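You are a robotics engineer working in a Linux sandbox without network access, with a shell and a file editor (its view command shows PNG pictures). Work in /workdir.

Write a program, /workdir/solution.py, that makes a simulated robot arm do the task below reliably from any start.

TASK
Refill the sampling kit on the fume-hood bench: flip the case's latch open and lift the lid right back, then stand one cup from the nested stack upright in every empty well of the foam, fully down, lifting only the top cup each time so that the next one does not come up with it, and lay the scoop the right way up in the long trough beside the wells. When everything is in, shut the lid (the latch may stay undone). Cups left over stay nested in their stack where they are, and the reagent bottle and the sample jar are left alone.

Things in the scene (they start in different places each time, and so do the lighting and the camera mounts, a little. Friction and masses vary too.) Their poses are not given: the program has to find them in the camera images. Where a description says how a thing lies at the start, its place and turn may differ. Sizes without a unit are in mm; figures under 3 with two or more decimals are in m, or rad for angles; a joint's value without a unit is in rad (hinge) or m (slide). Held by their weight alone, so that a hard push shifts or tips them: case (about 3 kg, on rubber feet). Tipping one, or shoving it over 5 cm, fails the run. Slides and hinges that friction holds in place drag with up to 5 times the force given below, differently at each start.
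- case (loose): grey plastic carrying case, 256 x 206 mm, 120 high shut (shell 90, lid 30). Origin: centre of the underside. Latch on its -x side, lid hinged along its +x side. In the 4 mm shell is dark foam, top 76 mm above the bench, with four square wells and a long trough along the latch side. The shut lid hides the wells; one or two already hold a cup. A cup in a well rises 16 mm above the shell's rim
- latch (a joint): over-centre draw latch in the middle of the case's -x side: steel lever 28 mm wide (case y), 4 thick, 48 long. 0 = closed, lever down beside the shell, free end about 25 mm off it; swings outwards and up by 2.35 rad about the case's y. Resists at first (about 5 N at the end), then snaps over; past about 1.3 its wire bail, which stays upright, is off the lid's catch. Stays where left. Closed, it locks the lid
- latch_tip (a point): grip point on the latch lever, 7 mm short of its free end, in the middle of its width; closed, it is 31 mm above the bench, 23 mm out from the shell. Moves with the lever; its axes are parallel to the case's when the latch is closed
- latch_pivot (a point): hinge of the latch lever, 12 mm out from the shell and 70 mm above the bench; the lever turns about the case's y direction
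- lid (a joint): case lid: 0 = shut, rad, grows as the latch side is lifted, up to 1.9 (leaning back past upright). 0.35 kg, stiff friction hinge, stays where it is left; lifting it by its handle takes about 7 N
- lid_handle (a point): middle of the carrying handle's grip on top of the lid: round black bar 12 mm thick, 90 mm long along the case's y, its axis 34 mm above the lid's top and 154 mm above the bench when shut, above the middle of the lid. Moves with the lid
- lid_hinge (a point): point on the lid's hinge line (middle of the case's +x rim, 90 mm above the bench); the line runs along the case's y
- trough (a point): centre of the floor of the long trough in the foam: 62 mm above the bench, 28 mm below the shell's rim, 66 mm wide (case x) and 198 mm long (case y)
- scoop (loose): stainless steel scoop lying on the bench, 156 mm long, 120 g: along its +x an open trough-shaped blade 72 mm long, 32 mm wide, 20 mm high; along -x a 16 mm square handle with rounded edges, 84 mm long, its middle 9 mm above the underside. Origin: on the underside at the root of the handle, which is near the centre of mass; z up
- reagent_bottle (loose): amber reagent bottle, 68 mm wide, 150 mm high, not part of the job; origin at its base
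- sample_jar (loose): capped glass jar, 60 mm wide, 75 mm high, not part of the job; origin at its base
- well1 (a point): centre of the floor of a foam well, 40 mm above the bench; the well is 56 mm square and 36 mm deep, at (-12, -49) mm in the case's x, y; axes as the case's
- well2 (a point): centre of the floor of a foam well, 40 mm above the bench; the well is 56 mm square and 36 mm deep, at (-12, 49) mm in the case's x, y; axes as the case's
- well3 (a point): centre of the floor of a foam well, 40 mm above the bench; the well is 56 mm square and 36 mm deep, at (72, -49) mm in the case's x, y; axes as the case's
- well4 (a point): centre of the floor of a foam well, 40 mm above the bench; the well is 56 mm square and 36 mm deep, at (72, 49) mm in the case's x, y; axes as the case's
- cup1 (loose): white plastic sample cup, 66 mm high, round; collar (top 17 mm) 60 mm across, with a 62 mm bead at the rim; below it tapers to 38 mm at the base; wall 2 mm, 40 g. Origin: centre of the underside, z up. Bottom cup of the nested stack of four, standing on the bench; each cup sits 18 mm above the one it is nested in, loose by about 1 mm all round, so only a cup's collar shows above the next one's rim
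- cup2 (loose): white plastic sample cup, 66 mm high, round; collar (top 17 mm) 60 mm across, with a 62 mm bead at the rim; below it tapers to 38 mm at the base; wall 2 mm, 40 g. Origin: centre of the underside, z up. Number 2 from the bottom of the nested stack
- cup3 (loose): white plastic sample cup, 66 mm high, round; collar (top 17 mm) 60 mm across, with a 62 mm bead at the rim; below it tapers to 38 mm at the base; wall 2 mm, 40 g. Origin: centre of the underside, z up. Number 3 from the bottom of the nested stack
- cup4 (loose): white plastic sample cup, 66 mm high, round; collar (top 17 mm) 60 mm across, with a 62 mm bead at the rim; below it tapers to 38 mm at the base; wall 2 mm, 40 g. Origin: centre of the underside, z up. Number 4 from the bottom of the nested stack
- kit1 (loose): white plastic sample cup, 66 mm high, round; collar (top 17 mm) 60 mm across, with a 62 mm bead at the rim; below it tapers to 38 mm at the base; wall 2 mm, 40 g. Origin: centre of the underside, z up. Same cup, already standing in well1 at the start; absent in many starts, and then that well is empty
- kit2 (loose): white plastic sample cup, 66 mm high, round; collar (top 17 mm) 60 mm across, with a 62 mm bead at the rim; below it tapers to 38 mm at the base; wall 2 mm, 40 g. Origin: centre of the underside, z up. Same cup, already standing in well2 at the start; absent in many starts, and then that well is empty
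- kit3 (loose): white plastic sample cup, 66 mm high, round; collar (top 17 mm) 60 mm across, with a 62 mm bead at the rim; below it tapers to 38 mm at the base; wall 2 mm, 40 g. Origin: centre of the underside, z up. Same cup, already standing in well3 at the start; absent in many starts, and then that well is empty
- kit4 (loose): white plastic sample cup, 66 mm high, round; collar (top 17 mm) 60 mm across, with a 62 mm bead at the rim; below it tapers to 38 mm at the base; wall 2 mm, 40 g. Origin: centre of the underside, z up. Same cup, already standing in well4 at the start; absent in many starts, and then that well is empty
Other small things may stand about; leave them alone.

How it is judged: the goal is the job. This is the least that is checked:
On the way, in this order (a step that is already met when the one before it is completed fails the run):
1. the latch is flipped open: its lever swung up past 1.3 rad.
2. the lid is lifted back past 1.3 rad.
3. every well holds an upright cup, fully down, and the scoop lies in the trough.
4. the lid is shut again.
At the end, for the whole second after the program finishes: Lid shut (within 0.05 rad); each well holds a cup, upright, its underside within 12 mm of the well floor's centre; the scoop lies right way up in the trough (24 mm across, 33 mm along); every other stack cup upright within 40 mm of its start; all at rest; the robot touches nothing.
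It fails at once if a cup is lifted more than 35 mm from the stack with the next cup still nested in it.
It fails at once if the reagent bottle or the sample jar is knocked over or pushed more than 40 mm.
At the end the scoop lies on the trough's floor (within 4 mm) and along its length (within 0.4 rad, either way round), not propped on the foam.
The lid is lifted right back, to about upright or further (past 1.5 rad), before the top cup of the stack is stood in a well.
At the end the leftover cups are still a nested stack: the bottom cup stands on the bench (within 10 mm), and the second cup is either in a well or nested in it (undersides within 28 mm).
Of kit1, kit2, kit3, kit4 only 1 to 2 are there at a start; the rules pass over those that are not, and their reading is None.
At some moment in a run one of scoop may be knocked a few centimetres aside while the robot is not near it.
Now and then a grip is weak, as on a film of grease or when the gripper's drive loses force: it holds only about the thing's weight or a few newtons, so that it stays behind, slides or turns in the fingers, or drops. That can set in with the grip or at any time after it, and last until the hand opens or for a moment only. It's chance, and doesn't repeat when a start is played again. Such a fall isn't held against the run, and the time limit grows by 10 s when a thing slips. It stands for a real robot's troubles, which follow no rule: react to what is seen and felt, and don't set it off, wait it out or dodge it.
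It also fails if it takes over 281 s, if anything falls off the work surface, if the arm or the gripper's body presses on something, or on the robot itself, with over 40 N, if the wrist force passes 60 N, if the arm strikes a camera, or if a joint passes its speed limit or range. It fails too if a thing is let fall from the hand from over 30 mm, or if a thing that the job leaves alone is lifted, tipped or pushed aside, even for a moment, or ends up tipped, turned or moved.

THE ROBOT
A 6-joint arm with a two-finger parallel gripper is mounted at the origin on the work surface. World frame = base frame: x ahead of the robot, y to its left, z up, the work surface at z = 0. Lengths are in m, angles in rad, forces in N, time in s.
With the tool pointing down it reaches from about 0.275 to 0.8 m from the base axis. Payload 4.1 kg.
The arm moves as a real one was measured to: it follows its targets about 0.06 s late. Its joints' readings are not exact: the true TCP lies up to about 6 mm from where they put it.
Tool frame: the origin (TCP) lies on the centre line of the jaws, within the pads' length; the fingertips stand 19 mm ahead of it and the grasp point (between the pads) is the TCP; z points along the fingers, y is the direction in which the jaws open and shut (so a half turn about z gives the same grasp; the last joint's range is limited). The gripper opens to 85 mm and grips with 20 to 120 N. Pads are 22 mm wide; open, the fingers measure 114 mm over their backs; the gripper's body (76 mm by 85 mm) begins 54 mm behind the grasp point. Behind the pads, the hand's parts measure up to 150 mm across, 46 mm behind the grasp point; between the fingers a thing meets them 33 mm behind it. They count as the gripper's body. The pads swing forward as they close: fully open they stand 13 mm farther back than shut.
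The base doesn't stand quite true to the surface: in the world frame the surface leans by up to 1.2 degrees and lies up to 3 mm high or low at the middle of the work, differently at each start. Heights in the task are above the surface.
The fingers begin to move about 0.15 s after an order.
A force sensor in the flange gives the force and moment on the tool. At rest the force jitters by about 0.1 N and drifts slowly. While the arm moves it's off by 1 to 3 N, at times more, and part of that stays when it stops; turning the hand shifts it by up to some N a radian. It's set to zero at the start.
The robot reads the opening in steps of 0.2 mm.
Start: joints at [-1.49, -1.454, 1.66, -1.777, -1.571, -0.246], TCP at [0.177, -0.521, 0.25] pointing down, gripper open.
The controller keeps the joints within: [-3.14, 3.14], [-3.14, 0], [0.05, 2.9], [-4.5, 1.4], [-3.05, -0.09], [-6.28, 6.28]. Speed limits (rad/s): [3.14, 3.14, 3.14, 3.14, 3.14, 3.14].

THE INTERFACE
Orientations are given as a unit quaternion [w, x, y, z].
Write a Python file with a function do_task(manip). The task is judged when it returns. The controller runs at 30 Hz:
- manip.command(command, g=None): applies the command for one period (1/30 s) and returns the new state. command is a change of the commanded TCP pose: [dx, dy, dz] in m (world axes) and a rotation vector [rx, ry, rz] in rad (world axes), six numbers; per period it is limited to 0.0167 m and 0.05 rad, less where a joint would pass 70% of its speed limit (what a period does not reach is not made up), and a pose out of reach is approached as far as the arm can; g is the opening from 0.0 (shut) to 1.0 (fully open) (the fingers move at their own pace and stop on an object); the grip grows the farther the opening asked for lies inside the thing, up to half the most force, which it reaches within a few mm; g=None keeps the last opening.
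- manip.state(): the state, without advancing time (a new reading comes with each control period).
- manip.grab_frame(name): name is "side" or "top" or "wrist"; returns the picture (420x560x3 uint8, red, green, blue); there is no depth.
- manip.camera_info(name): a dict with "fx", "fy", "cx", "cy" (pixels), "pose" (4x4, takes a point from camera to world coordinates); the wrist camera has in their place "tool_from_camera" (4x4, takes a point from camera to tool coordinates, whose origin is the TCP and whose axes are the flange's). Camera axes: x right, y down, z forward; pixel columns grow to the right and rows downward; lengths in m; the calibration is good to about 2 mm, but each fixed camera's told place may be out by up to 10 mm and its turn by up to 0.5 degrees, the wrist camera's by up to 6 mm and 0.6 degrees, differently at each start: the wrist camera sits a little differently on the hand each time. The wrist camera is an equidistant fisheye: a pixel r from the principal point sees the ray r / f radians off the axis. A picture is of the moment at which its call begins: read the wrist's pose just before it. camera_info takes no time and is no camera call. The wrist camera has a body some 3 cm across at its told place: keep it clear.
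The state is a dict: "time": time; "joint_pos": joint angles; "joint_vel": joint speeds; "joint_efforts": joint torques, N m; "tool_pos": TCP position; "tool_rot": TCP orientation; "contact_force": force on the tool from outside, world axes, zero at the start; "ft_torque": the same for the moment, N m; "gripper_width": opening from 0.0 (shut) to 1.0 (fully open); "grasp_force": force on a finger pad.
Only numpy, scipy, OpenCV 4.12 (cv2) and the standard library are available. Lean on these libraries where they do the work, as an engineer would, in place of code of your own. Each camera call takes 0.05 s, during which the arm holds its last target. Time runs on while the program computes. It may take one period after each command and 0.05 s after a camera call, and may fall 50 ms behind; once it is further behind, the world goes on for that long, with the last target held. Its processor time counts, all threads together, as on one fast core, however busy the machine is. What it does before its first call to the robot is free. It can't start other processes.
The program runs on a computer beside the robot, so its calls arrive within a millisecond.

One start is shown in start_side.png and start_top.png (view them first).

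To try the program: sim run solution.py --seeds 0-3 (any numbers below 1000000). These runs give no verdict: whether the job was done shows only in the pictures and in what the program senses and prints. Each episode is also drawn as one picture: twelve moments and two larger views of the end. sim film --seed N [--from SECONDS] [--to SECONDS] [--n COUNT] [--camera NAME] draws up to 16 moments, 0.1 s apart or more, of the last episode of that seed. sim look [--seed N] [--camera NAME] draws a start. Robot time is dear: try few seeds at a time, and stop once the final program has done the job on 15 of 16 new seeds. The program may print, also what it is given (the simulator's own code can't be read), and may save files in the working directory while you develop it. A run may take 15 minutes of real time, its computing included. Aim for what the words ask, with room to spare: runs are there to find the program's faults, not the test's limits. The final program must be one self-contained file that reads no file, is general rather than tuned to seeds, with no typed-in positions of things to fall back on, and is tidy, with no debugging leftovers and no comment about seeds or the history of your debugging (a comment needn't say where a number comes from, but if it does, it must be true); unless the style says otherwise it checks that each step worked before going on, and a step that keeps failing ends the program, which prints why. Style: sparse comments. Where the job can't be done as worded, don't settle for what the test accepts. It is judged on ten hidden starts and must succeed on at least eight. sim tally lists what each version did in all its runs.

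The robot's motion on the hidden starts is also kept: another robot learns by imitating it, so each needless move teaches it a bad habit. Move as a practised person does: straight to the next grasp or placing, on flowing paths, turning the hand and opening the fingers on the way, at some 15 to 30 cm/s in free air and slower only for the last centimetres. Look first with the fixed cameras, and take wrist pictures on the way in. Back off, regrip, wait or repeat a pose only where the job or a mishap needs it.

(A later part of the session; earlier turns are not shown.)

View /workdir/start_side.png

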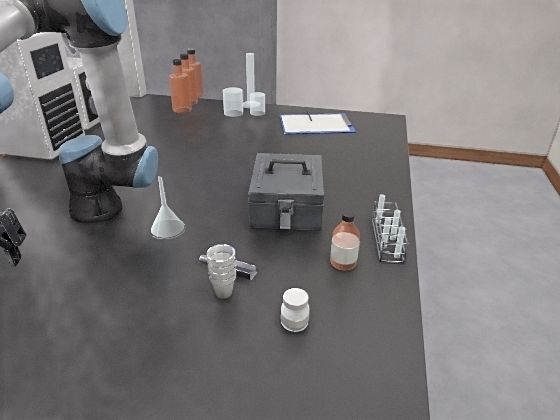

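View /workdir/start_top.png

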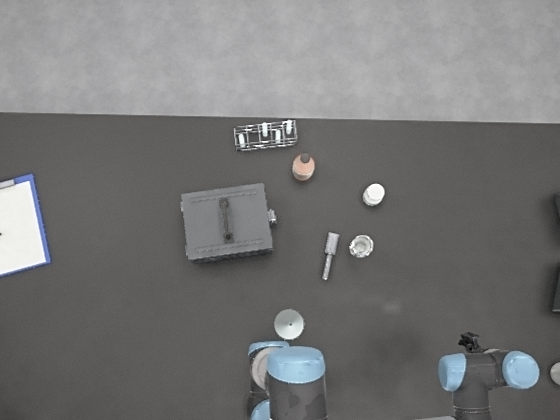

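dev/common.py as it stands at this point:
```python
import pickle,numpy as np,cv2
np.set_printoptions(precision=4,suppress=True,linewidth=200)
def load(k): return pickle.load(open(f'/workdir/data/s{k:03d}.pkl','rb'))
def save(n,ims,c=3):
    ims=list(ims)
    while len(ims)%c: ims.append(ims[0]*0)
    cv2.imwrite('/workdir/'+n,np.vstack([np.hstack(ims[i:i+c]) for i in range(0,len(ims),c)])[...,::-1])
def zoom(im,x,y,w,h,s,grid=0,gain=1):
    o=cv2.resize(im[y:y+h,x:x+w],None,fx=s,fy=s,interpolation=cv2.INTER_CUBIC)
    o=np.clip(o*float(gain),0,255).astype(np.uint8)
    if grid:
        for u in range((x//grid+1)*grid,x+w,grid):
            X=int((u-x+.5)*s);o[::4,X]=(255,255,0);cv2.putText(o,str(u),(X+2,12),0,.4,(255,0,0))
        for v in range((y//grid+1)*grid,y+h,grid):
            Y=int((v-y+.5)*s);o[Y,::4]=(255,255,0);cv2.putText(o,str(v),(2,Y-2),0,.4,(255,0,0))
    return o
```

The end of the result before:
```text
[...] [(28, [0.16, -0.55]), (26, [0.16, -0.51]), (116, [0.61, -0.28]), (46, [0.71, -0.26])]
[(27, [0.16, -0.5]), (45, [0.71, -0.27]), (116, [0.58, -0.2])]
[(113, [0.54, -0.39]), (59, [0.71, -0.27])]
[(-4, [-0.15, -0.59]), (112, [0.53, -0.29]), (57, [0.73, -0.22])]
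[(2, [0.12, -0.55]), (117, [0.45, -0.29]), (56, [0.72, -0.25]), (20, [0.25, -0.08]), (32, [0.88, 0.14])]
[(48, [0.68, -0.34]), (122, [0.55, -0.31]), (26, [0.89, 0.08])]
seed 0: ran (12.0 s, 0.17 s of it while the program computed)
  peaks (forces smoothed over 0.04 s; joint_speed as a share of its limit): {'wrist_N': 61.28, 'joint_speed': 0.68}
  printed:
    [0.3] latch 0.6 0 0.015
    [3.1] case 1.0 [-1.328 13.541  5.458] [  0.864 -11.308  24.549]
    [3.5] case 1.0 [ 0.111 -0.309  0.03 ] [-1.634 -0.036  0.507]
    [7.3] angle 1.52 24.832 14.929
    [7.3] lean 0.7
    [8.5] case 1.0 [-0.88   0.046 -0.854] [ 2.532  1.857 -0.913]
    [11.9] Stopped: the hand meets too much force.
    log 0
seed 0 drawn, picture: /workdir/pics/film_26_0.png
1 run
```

```bash
cd /workdir; cat > dev/lg.py <<'E'
import sys
from common import *
L=pickle.load(open(f'/workdir/data/r{int(sys.argv[1]):03d}.pkl','rb'))
C=L['vars']['case'];Ci=np.linalg.inv(C);np.set_printoptions(precision=1,floatmode='fixed')
if sys.argv[2]=='s':
    a,b=map(float,sys.argv[3:5]);n=int(sys.argv[5]) if len(sys.argv)>5 else 2
    for s,c,g,f,give,sent in L['s'][::n]:
        if a<=s['time']<=b:print(f"{s['time']:.2f}",(Ci[:3,:3]@s['tool_pos']+Ci[:3,3])*1e3,'F',Ci[:3,:3]@f,'give',Ci[:3,:3]@give*1e3,'err',Ci[:3,:3]@(sent-s['tool_pos'])*1e3,f"g{g*85:.1f} w{s['gripper_width']*85:.1f} N{s['grasp_force']:.1f}")
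else:
    ims=[];a,b=(map(float,sys.argv[3:5]) if len(sys.argv)>3 else (0,999))
    for i,(n,s,im) in enumerate(L['f']):
        if not a<=s['time']<=b:continue
        o=im.copy();last=[f for f in L['fit'] if f[0]==i]
        for f in last:
            for u in f[1]:cv2.circle(o,(u+.5).astype(int),1,(255,0,0),-1)
        cv2.putText(o,f"{i} {s['time']:.1f} "+' '.join(f'{f[2]:.2f}' for f in last),(5,15),0,.55,(255,255,0),2);ims.append(o)
    save('v.png',ims,4 if len(ims)>9 else 3)
E
cd dev; python3 lg.py 0 s 4.5 12; python3 lg.py 0 f; cd ..; sim film --seed 0 --from 4.5 --to 12
```

View /workdir/v.png

```text
4.53 [-155.6   -0.0   39.4] F [ 0.5 -0.0 -0.3] give [0.0 0.0 0.0] err [ 0.1 -0.1 -0.1] g46.0 w46.1 N0.0
4.59 [-155.3   -0.0   39.0] F [ 0.0 -0.1  0.1] give [0.0 0.0 0.0] err [-0.0 -0.0  0.0] g26.5 w46.1 N0.0
4.66 [-155.3   -0.1   38.9] F [-0.6  0.2  0.4] give [0.0 0.0 0.0] err [-0.0 -0.0  0.0] g26.5 w46.1 N0.0
4.72 [-155.3   -0.1   39.0] F [-0.5  0.2  0.5] give [0.0 0.0 0.0] err [-0.0 -0.0  0.0] g26.5 w44.6 N0.0
4.79 [-155.3   -0.1   39.0] F [-0.4  0.1  0.2] give [0.0 0.0 0.0] err [0.0 0.0 0.0] g26.5 w35.2 N0.0
4.86 [-155.4   -0.4   39.1] F [-0.4  0.2  0.3] give [0.0 0.0 0.0] err [ 0.1  0.3 -0.1] g26.5 w27.3 N19.7
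4.92 [-155.4   -0.4   39.1] F [-0.8 -3.3 -0.5] give [ 0.0 -0.0 -0.0] err [ 0.1  0.3 -0.1] g26.5 w27.1 N25.1
4.99 [-155.4   -0.4   39.1] F [-0.8 -3.2 -0.4] give [ 0.0 -0.0 -0.0] err [ 0.1  0.3 -0.1] g26.5 w27.1 N25.1
5.06 [-155.5   -0.4   39.2] F [-0.4 -3.3 -0.8] give [ 0.0 -0.0 -0.0] err [ 0.1  0.3 -0.1] g26.5 w27.1 N25.0
5.12 [-155.9   -0.4   39.3] F [ 1.3 -4.4 -2.5] give [ 0.0 -0.0 -0.0] err [-0.1  0.2 -0.1] g26.5 w27.1 N24.9
5.19 [-157.2   -0.3   39.7] F [ 4.4 -5.5 -5.9] give [ 0.0 -0.1 -0.0] err [-0.5  0.1  0.1] g26.5 w26.9 N24.6
5.26 [-159.3   -0.0   40.5] F [ 8.0 -3.9 -7.2] give [ 0.1 -0.2 -0.2] err [-0.9 -0.2  0.4] g26.5 w26.9 N24.4
5.33 [-162.0   -0.0   41.8] F [ 8.6 -3.5 -6.0] give [ 0.3 -0.2 -0.2] err [-1.1 -0.2  0.5] g26.5 w26.9 N24.1
5.39 [-164.8   -0.0   43.4] F [ 8.9 -2.3 -5.1] give [ 0.4 -0.2 -0.3] err [-1.1 -0.3  0.5] g26.5 w26.9 N23.8
5.46 [-167.6    0.0   45.3] F [ 8.3 -2.0 -6.1] give [ 0.5 -0.2 -0.4] err [-1.0 -0.3  0.7] g26.5 w26.9 N23.6
5.53 [-170.2    0.0   47.3] F [ 6.8 -2.1 -5.8] give [ 0.6 -0.2 -0.5] err [-1.0 -0.3  0.7] g26.5 w26.9 N23.4
5.59 [-172.7    0.1   49.7] F [ 6.7 -2.0 -6.0] give [ 0.7 -0.2 -0.5] err [-0.8 -0.3  0.8] g26.5 w26.9 N23.3
5.66 [-175.0    0.1   52.2] F [ 5.5 -1.2 -6.5] give [ 0.8 -0.2 -0.6] err [-0.7 -0.3  0.9] g26.5 w26.9 N23.3
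5.72 [-177.1    0.1   54.9] F [ 4.2 -1.5 -6.4] give [ 0.8 -0.2 -0.7] err [-0.6 -0.3  1.0] g26.5 w26.9 N23.2
5.79 [-178.9    0.1   57.8] F [ 3.5 -1.4 -7.0] give [ 0.8 -0.2 -0.8] err [-0.5 -0.3  1.0] g26.5 w26.9 N23.3
5.86 [-180.4    0.1   60.8] F [ 2.6 -1.3 -7.5] give [ 0.8 -0.2 -0.9] err [-0.4 -0.3  1.1] g26.5 w26.9 N23.3
5.92 [-181.7    0.2   63.9] F [ 1.8 -1.4 -7.7] give [ 0.8 -0.2 -1.1] err [-0.3 -0.4  1.2] g26.5 w26.9 N23.4
5.99 [-182.7    0.2   67.1] F [ 1.8 -1.5 -8.3] give [ 0.8 -0.2 -1.2] err [-0.2 -0.4  1.3] g26.5 w26.9 N23.4
6.06 [-183.5    0.2   70.3] F [ 1.5 -1.1 -8.4] give [ 0.8 -0.2 -1.3] err [-0.0 -0.4  1.3] g26.5 w26.9 N23.3
6.12 [-183.9    0.2   73.6] F [ 0.5 -1.4 -9.3] give [ 0.8 -0.2 -1.5] err [ 0.1 -0.4  1.3] g26.5 w26.9 N23.2
6.19 [-184.1    0.2   76.9] F [-0.8 -0.6 -8.4] give [ 0.8 -0.2 -1.6] err [ 0.3 -0.3  1.3] g26.5 w26.9 N23.0
6.26 [-183.9    0.2   80.2] F [-3.2 -0.3 -8.3] give [ 0.8 -0.2 -1.8] err [ 0.4 -0.3  1.4] g26.5 w26.9 N22.7
6.33 [-183.5    0.2   83.5] F [-5.1  0.2 -7.8] give [ 0.8 -0.2 -1.9] err [ 0.7 -0.3  1.4] g26.5 w26.9 N22.4
6.39 [-182.9    0.1   86.7] F [-7.6  0.8 -7.6] give [ 0.7 -0.2 -2.0] err [ 0.9 -0.3  1.4] g26.5 w26.9 N21.9
6.46 [-182.1    0.1   89.9] F [-11.0   2.3  -7.3] give [ 0.5 -0.2 -2.2] err [ 1.1 -0.3  1.4] g26.5 w26.9 N21.5
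6.53 [-181.0    0.1   93.0] F [-12.6   2.8  -6.1] give [ 0.3 -0.2 -2.2] err [ 1.3 -0.2  1.4] g26.5 w26.9 N21.1
6.59 [-179.7    0.0   95.9] F [-12.8   3.8  -3.7] give [ 0.0 -0.2 -2.3] err [ 1.3 -0.2  1.2] g26.5 w26.9 N20.8
6.66 [-178.7   -0.0   98.1] F [-11.5   3.9  -1.9] give [-0.2 -0.1 -2.3] err [ 1.2 -0.1  1.0] g26.5 w26.9 N20.5
6.72 [-178.0   -0.0   99.4] F [-10.6   2.6  -2.2] give [-0.4 -0.1 -2.3] err [ 1.0 -0.1  0.7] g26.5 w26.9 N20.4
6.79 [-177.9    0.0   99.8] F [-10.5   2.9  -2.5] give [-0.6 -0.1 -2.3] err [ 0.9 -0.1  0.5] g44.0 w26.9 N20.3
6.86 [-177.9   -0.0   99.9] F [-8.2  2.0 -2.9] give [-0.7 -0.1 -2.3] err [ 0.8 -0.1  0.4] g44.0 w26.9 N20.3
6.92 [-177.8   -0.0  100.0] F [-7.7  1.5 -2.9] give [-0.8 -0.2 -2.3] err [ 0.6 -0.1  0.4] g44.0 w28.4 N0.0
6.99 [-177.4   -0.1  100.3] F [-0.3  0.4  0.0] give [-0.7 -0.2 -2.2] err [0.1 0.0 0.0] g44.0 w37.6 N0.0
7.06 [-177.4   -0.1  100.7] F [-0.4  0.2 -0.4] give [-0.7 -0.1 -1.9] err [ 0.0 -0.0  0.1] g44.0 w43.8 N0.0
7.12 [-178.0   -0.0  101.9] F [ 0.2  0.6 -0.5] give [-0.6 -0.1 -1.8] err [-0.2 -0.1  0.4] g44.0 w44.0 N0.0
7.19 [-179.8    0.1  104.7] F [ 0.8 -0.0  0.1] give [-0.5 -0.1 -1.6] err [-0.5 -0.1  0.9] g44.0 w44.0 N0.0
7.26 [-183.0    0.1  109.6] F [ 0.4 -0.0 -0.7] give [-0.5 -0.1 -1.4] err [-0.8 -0.2  1.3] g44.0 w44.0 N0.0
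7.38 [-187.3    0.1  116.3] F [ 0.6 -0.6 -1.5] give [-0.4 -0.1 -1.3] err [-0.7 -0.1  1.1] g44.0 w44.0 N0.0
7.44 [-191.0    0.2  123.1] F [ 0.3  0.6 -0.8] give [-0.4 -0.1 -1.2] err [-0.9 -0.2  1.9] g44.0 w44.0 N0.0
7.51 [-194.1    0.2  133.1] F [-0.1  0.2 -1.1] give [-0.4 -0.1 -1.1] err [-0.6 -0.1  2.6] g32.0 w44.0 N0.0
7.58 [-195.6    0.1  146.4] F [-0.1 -0.1 -1.4] give [-0.3 -0.1 -1.0] err [-0.2 -0.0  3.3] g32.0 w44.0 N0.0
7.64 [-194.3    0.1  161.1] F [-1.3 -0.2 -0.6] give [-0.3 -0.1 -0.9] err [0.6 0.4 3.1] g32.0 w42.7 N0.0
7.71 [-189.6    0.5  173.4] F [-1.7  0.2  0.8] give [-0.3 -0.1 -0.8] err [1.5 0.8 2.1] g32.0 w33.4 N0.0
7.78 [-181.5    1.7  181.3] F [-1.0 -0.3  1.5] give [-0.2 -0.0 -0.7] err [2.3 1.0 1.0] g32.0 w32.0 N0.0
7.84 [-171.0    3.5  186.0] F [-0.4 -1.0  0.2] give [-0.2 -0.0 -0.6] err [2.6 0.9 0.7] g32.0 w32.0 N0.0
7.91 [-159.9    5.4  189.8] F [ 0.3 -0.1  0.7] give [-0.2 -0.0 -0.6] err [2.6 0.6 0.8] g32.0 w32.0 N0.0
7.97 [-148.8    7.3  193.7] F [-0.4  0.5  1.0] give [-0.2 -0.0 -0.5] err [2.6 0.5 0.9] g32.0 w32.0 N0.0
8.04 [-137.6    9.0  197.6] F [-1.4  0.1 -0.3] give [-0.2 -0.0 -0.5] err [2.5 0.4 1.0] g32.0 w32.0 N0.0
8.11 [-126.5   10.7  201.4] F [ 0.5 -0.2 -0.3] give [-0.1 -0.0 -0.4] err [2.5 0.4 1.0] g32.0 w32.0 N0.0
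8.18 [-115.4   12.5  205.3] F [-1.3  0.5  0.2] give [-0.1 -0.0 -0.4] err [2.5 0.4 1.0] g32.0 w32.0 N0.0
8.24 [-104.3   14.2  209.2] F [-0.2  1.1  0.8] give [-0.1 -0.0 -0.3] err [2.5 0.4 1.0] g32.0 w32.0 N0.0
8.31 [-93.2  15.8 213.2] F [-0.6 -0.9  0.1] give [-0.1 -0.0 -0.3] err [2.5 0.4 1.0] g32.0 w32.0 N0.0
8.38 [-82.1  17.5 216.9] F [-1.6 -0.1  1.3] give [-0.1 -0.0 -0.3] err [2.5 0.4 1.1] g32.0 w32.0 N0.0
8.44 [-71.0  19.2 220.9] F [-1.2 -0.4  0.5] give [-0.1 -0.0 -0.3] err [2.5 0.4 1.1] g32.0 w32.0 N0.0
8.56 [-56.3  21.7 226.1] F [-1.3  0.4  0.7] give [-0.1 -0.0 -0.2] err [-1.1 -0.4 -0.2] g32.0 w32.0 N0.0
8.62 [-49.0  22.5 228.3] F [-3.3 -0.9 -1.3] give [-0.1 -0.0 -0.2] err [2.5 0.4 1.0] g32.0 w32.0 N0.0
8.69 [-38.7  23.9 230.1] F [-2.4 -0.4 -0.0] give [-0.1 -0.0 -0.2] err [2.4 0.5 0.1] g32.0 w32.0 N0.0
8.76 [-29.2  25.1 227.9] F [ 0.3 -0.7  2.5] give [-0.1 -0.0 -0.2] err [ 1.8  0.3 -1.3] g32.0 w32.0 N0.0
8.82 [-21.2  25.8 220.9] F [ 0.3 -0.6  1.4] give [-0.1 -0.0 -0.1] err [ 1.3  0.2 -2.3] g32.0 w32.0 N0.0
8.89 [-14.4  26.3 210.7] F [-0.5  0.7 -0.3] give [-0.0 -0.0 -0.1] err [ 1.2  0.1 -2.7] g32.0 w32.0 N0.0
8.96 [ -8.4  26.3 199.9] F [-0.5  0.9  0.8] give [-0.0 -0.0 -0.1] err [ 1.1 -0.1 -2.3] g32.0 w32.0 N0.0
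9.03 [ -3.6  25.2 190.2] F [-0.6  0.6  0.9] give [-0.0 -0.0 -0.1] err [ 0.7 -0.5 -1.9] g32.0 w32.0 N0.0
9.09 [ -0.8  22.5 182.1] F [-0.1  1.2  0.1] give [-0.0 -0.0 -0.1] err [ 0.1 -0.9 -1.4] g32.0 w32.0 N0.0
9.16 [  0.1  18.5 175.7] F [ 0.1 -0.1  0.5] give [-0.0 -0.0 -0.1] err [-0.1 -1.1 -1.1] g32.0 w32.0 N0.0
9.22 [  0.1  14.4 170.6] F [-1.2 -0.5  0.0] give [-0.0 -0.0 -0.1] err [-0.1 -0.9 -0.8] g32.0 w32.0 N0.0
9.29 [ -0.0  11.0 166.7] F [-0.6 -0.4  0.3] give [-0.0 -0.0 -0.1] err [-0.0 -0.7 -0.6] g32.0 w32.0 N0.0
9.36 [ -0.0   8.4 163.8] F [-0.3 -0.5  0.1] give [-0.0 -0.0 -0.1] err [ 0.0 -0.5 -0.4] g32.0 w32.0 N0.0
9.43 [ -0.1   6.5 161.5] F [-0.5  0.3  0.2] give [-0.0 -0.0 -0.1] err [ 0.0 -0.4 -0.3] g32.0 w32.0 N0.0
9.49 [ -0.1   5.2 160.1] F [-0.8 -0.2  0.3] give [-0.0 -0.0 -0.1] err [ 0.1 -0.2 -0.2] g32.0 w32.0 N0.0
9.56 [ -0.1   4.7 159.3] F [-0.5 -0.4 -0.2] give [-0.0 -0.0 -0.0] err [ 0.0 -0.1  0.1] g32.0 w32.0 N0.0
9.62 [ -0.0   4.5 159.2] F [-0.0 -0.0  0.1] give [-0.0 -0.0 -0.0] err [0.0 0.0 0.1] g9.0 w32.0 N0.0
9.69 [ -0.0   4.5 159.3] F [-0.3  0.1  0.2] give [-0.0 -0.0 -0.0] err [0.0 0.0 0.0] g9.0 w32.0 N0.0
9.76 [ -0.0   4.5 159.3] F [-0.1  0.3  0.0] give [-0.0 -0.0 -0.0] err [-0.0  0.0  0.0] g9.0 w26.1 N0.0
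9.82 [ -0.0   4.5 159.3] F [-0.0  0.2  0.1] give [-0.0 -0.0 -0.0] err [-0.0  0.0 -0.0] g9.0 w16.2 N0.0
9.89 [  0.7   4.7 159.5] F [22.3 -2.9 -2.7] give [ 0.2  0.0 -0.1] err [-0.7 -0.2 -0.2] g9.0 w10.2 N52.5
9.96 [  0.7   4.7 159.4] F [4.6 3.7 2.6] give [ 0.2  0.0 -0.1] err [-0.5 -0.2 -0.2] g9.0 w10.1 N53.6
10.03 [  0.7   4.7 159.5] F [4.3 4.1 2.7] give [ 0.2  0.0 -0.1] err [-0.6 -0.2 -0.2] g9.0 w10.1 N53.5
10.09 [  0.8   4.8 159.6] F [ 4.2  2.3 -0.1] give [ 0.2  0.0 -0.1] err [-0.3 -0.3  0.3] g9.0 w10.1 N52.9
10.16 [  1.4   4.9 160.6] F [  0.9  -5.3 -12.7] give [ 0.2 -0.0 -0.1] err [ 0.6 -0.4  1.8] g9.0 w10.1 N52.3
10.22 [  3.6   4.8 164.5] F [ -1.6  -3.7 -11.7] give [ 0.2 -0.1 -0.1] err [ 1.4 -0.3  2.8] g9.0 w10.1 N52.8
10.29 [  7.4   4.7 170.6] F [ -6.8   1.2 -10.4] give [ 0.2 -0.1 -0.1] err [ 2.0 -0.3  3.2] g9.0 w10.1 N53.1
10.36 [ 12.1   4.7 177.5] F [-10.1   2.4  -7.8] give [ 0.2 -0.1 -0.1] err [ 2.3 -0.2  3.1] g9.0 w10.1 N53.4
10.43 [ 17.5   4.6 184.3] F [-9.8  1.6 -9.1] give [ 0.2 -0.1 -0.1] err [ 2.4 -0.2  2.9] g9.0 w10.1 N53.0
10.49 [ 23.3   4.6 190.5] F [ -9.6  -0.1 -10.2] give [ 0.2 -0.1 -0.1] err [ 2.4 -0.2  3.0] g9.0 w10.1 N52.7
10.56 [ 29.4   4.5 196.9] F [-10.6  -0.5  -6.5] give [ 0.2 -0.1 -0.1] err [ 2.5 -0.0  2.6] g9.0 w10.1 N52.6
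10.62 [ 35.8   4.4 202.8] F [-11.8   2.1  -4.8] give [ 0.2 -0.1 -0.1] err [2.6 0.1 2.2] g9.0 w10.1 N52.7
10.69 [ 42.6   4.4 208.0] F [-13.0   0.0  -5.3] give [ 0.2 -0.1 -0.1] err [2.7 0.1 2.1] g9.0 w10.1 N52.2
10.76 [ 49.8   4.4 212.5] F [-10.5  -1.3  -9.0] give [ 0.2 -0.1 -0.1] err [ 2.6 -0.0  2.3] g9.0 w10.1 N51.8
10.82 [ 57.2   4.3 217.3] F [-11.8   2.5  -4.9] give [ 0.2 -0.1 -0.1] err [2.6 0.1 1.9] g9.0 w10.1 N52.1
10.89 [ 64.8   4.3 221.6] F [-13.5   3.5  -2.9] give [ 0.2 -0.1 -0.1] err [2.8 0.2 1.5] g9.0 w10.1 N52.3
10.96 [ 72.6   4.2 225.5] F [-15.7   3.9  -0.9] give [ 0.2 -0.1 -0.1] err [2.9 0.3 1.0] g9.0 w10.1 N52.3
11.03 [ 80.7   4.1 229.1] F [-14.1   5.3   3.0] give [ 0.2 -0.0 -0.0] err [2.8 0.3 0.4] g9.0 w10.1 N52.2
11.09 [ 88.8   4.0 232.0] F [-14.9   4.6   5.0] give [ 0.2 -0.0  0.1] err [2.9 0.4 0.0] g9.0 w10.1 N52.2
11.16 [ 97.3   4.0 234.7] F [-14.9   6.1   8.6] give [0.2 0.0 0.2] err [ 2.8  0.5 -0.6] g9.0 w10.1 N51.9
11.22 [105.8   4.0 236.6] F [-13.8   5.2   7.9] give [0.2 0.1 0.4] err [ 2.9  0.6 -0.9] g9.0 w10.1 N51.9
11.29 [114.4   3.9 238.2] F [-15.3   5.0  10.5] give [0.2 0.1 0.6] err [ 2.8  0.7 -1.3] g9.0 w10.1 N51.6
11.36 [123.0   3.9 239.2] F [-13.5   4.3  11.2] give [0.2 0.1 0.8] err [ 2.7  0.7 -1.6] g9.0 w10.1 N51.6
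11.43 [131.7   3.8 239.7] F [-13.3   2.6  12.0] give [0.2 0.1 1.0] err [ 2.7  0.8 -1.9] g9.0 w10.1 N51.4
11.49 [140.5   3.8 239.7] F [-11.3   1.2  13.0] give [0.2 0.1 1.2] err [ 2.5  0.8 -2.3] g9.0 w10.1 N51.3
11.56 [149.0   3.8 239.1] F [-11.2   1.5  13.8] give [0.2 0.1 1.4] err [ 2.5  0.9 -2.6] g9.0 w10.1 N51.7
11.62 [157.7   3.8 238.2] F [-8.3  1.2 16.1] give [0.2 0.1 1.6] err [ 2.3  0.9 -2.9] g9.0 w10.1 N51.1
11.69 [166.1   3.7 236.6] F [-9.1 -0.7 17.1] give [0.2 0.1 1.9] err [ 2.3  0.9 -3.2] g9.0 w10.1 N51.0
11.76 [174.6   3.7 234.6] F [-6.6 -1.0 19.4] give [0.2 0.1 2.2] err [ 2.1  0.9 -3.5] g9.0 w10.1 N50.8
11.82 [182.8   3.6 232.1] F [-6.3 -1.8 17.9] give [0.2 0.1 2.4] err [ 2.0  1.0 -3.7] g9.0 w10.1 N50.8
11.89 [190.6   3.7 229.3] F [-7.8 -2.2 21.7] give [0.3 0.1 2.7] err [ 2.1  1.0 -4.1] g9.0 w10.1 N49.5
picture: /workdir/pics/part_0_0.png
```

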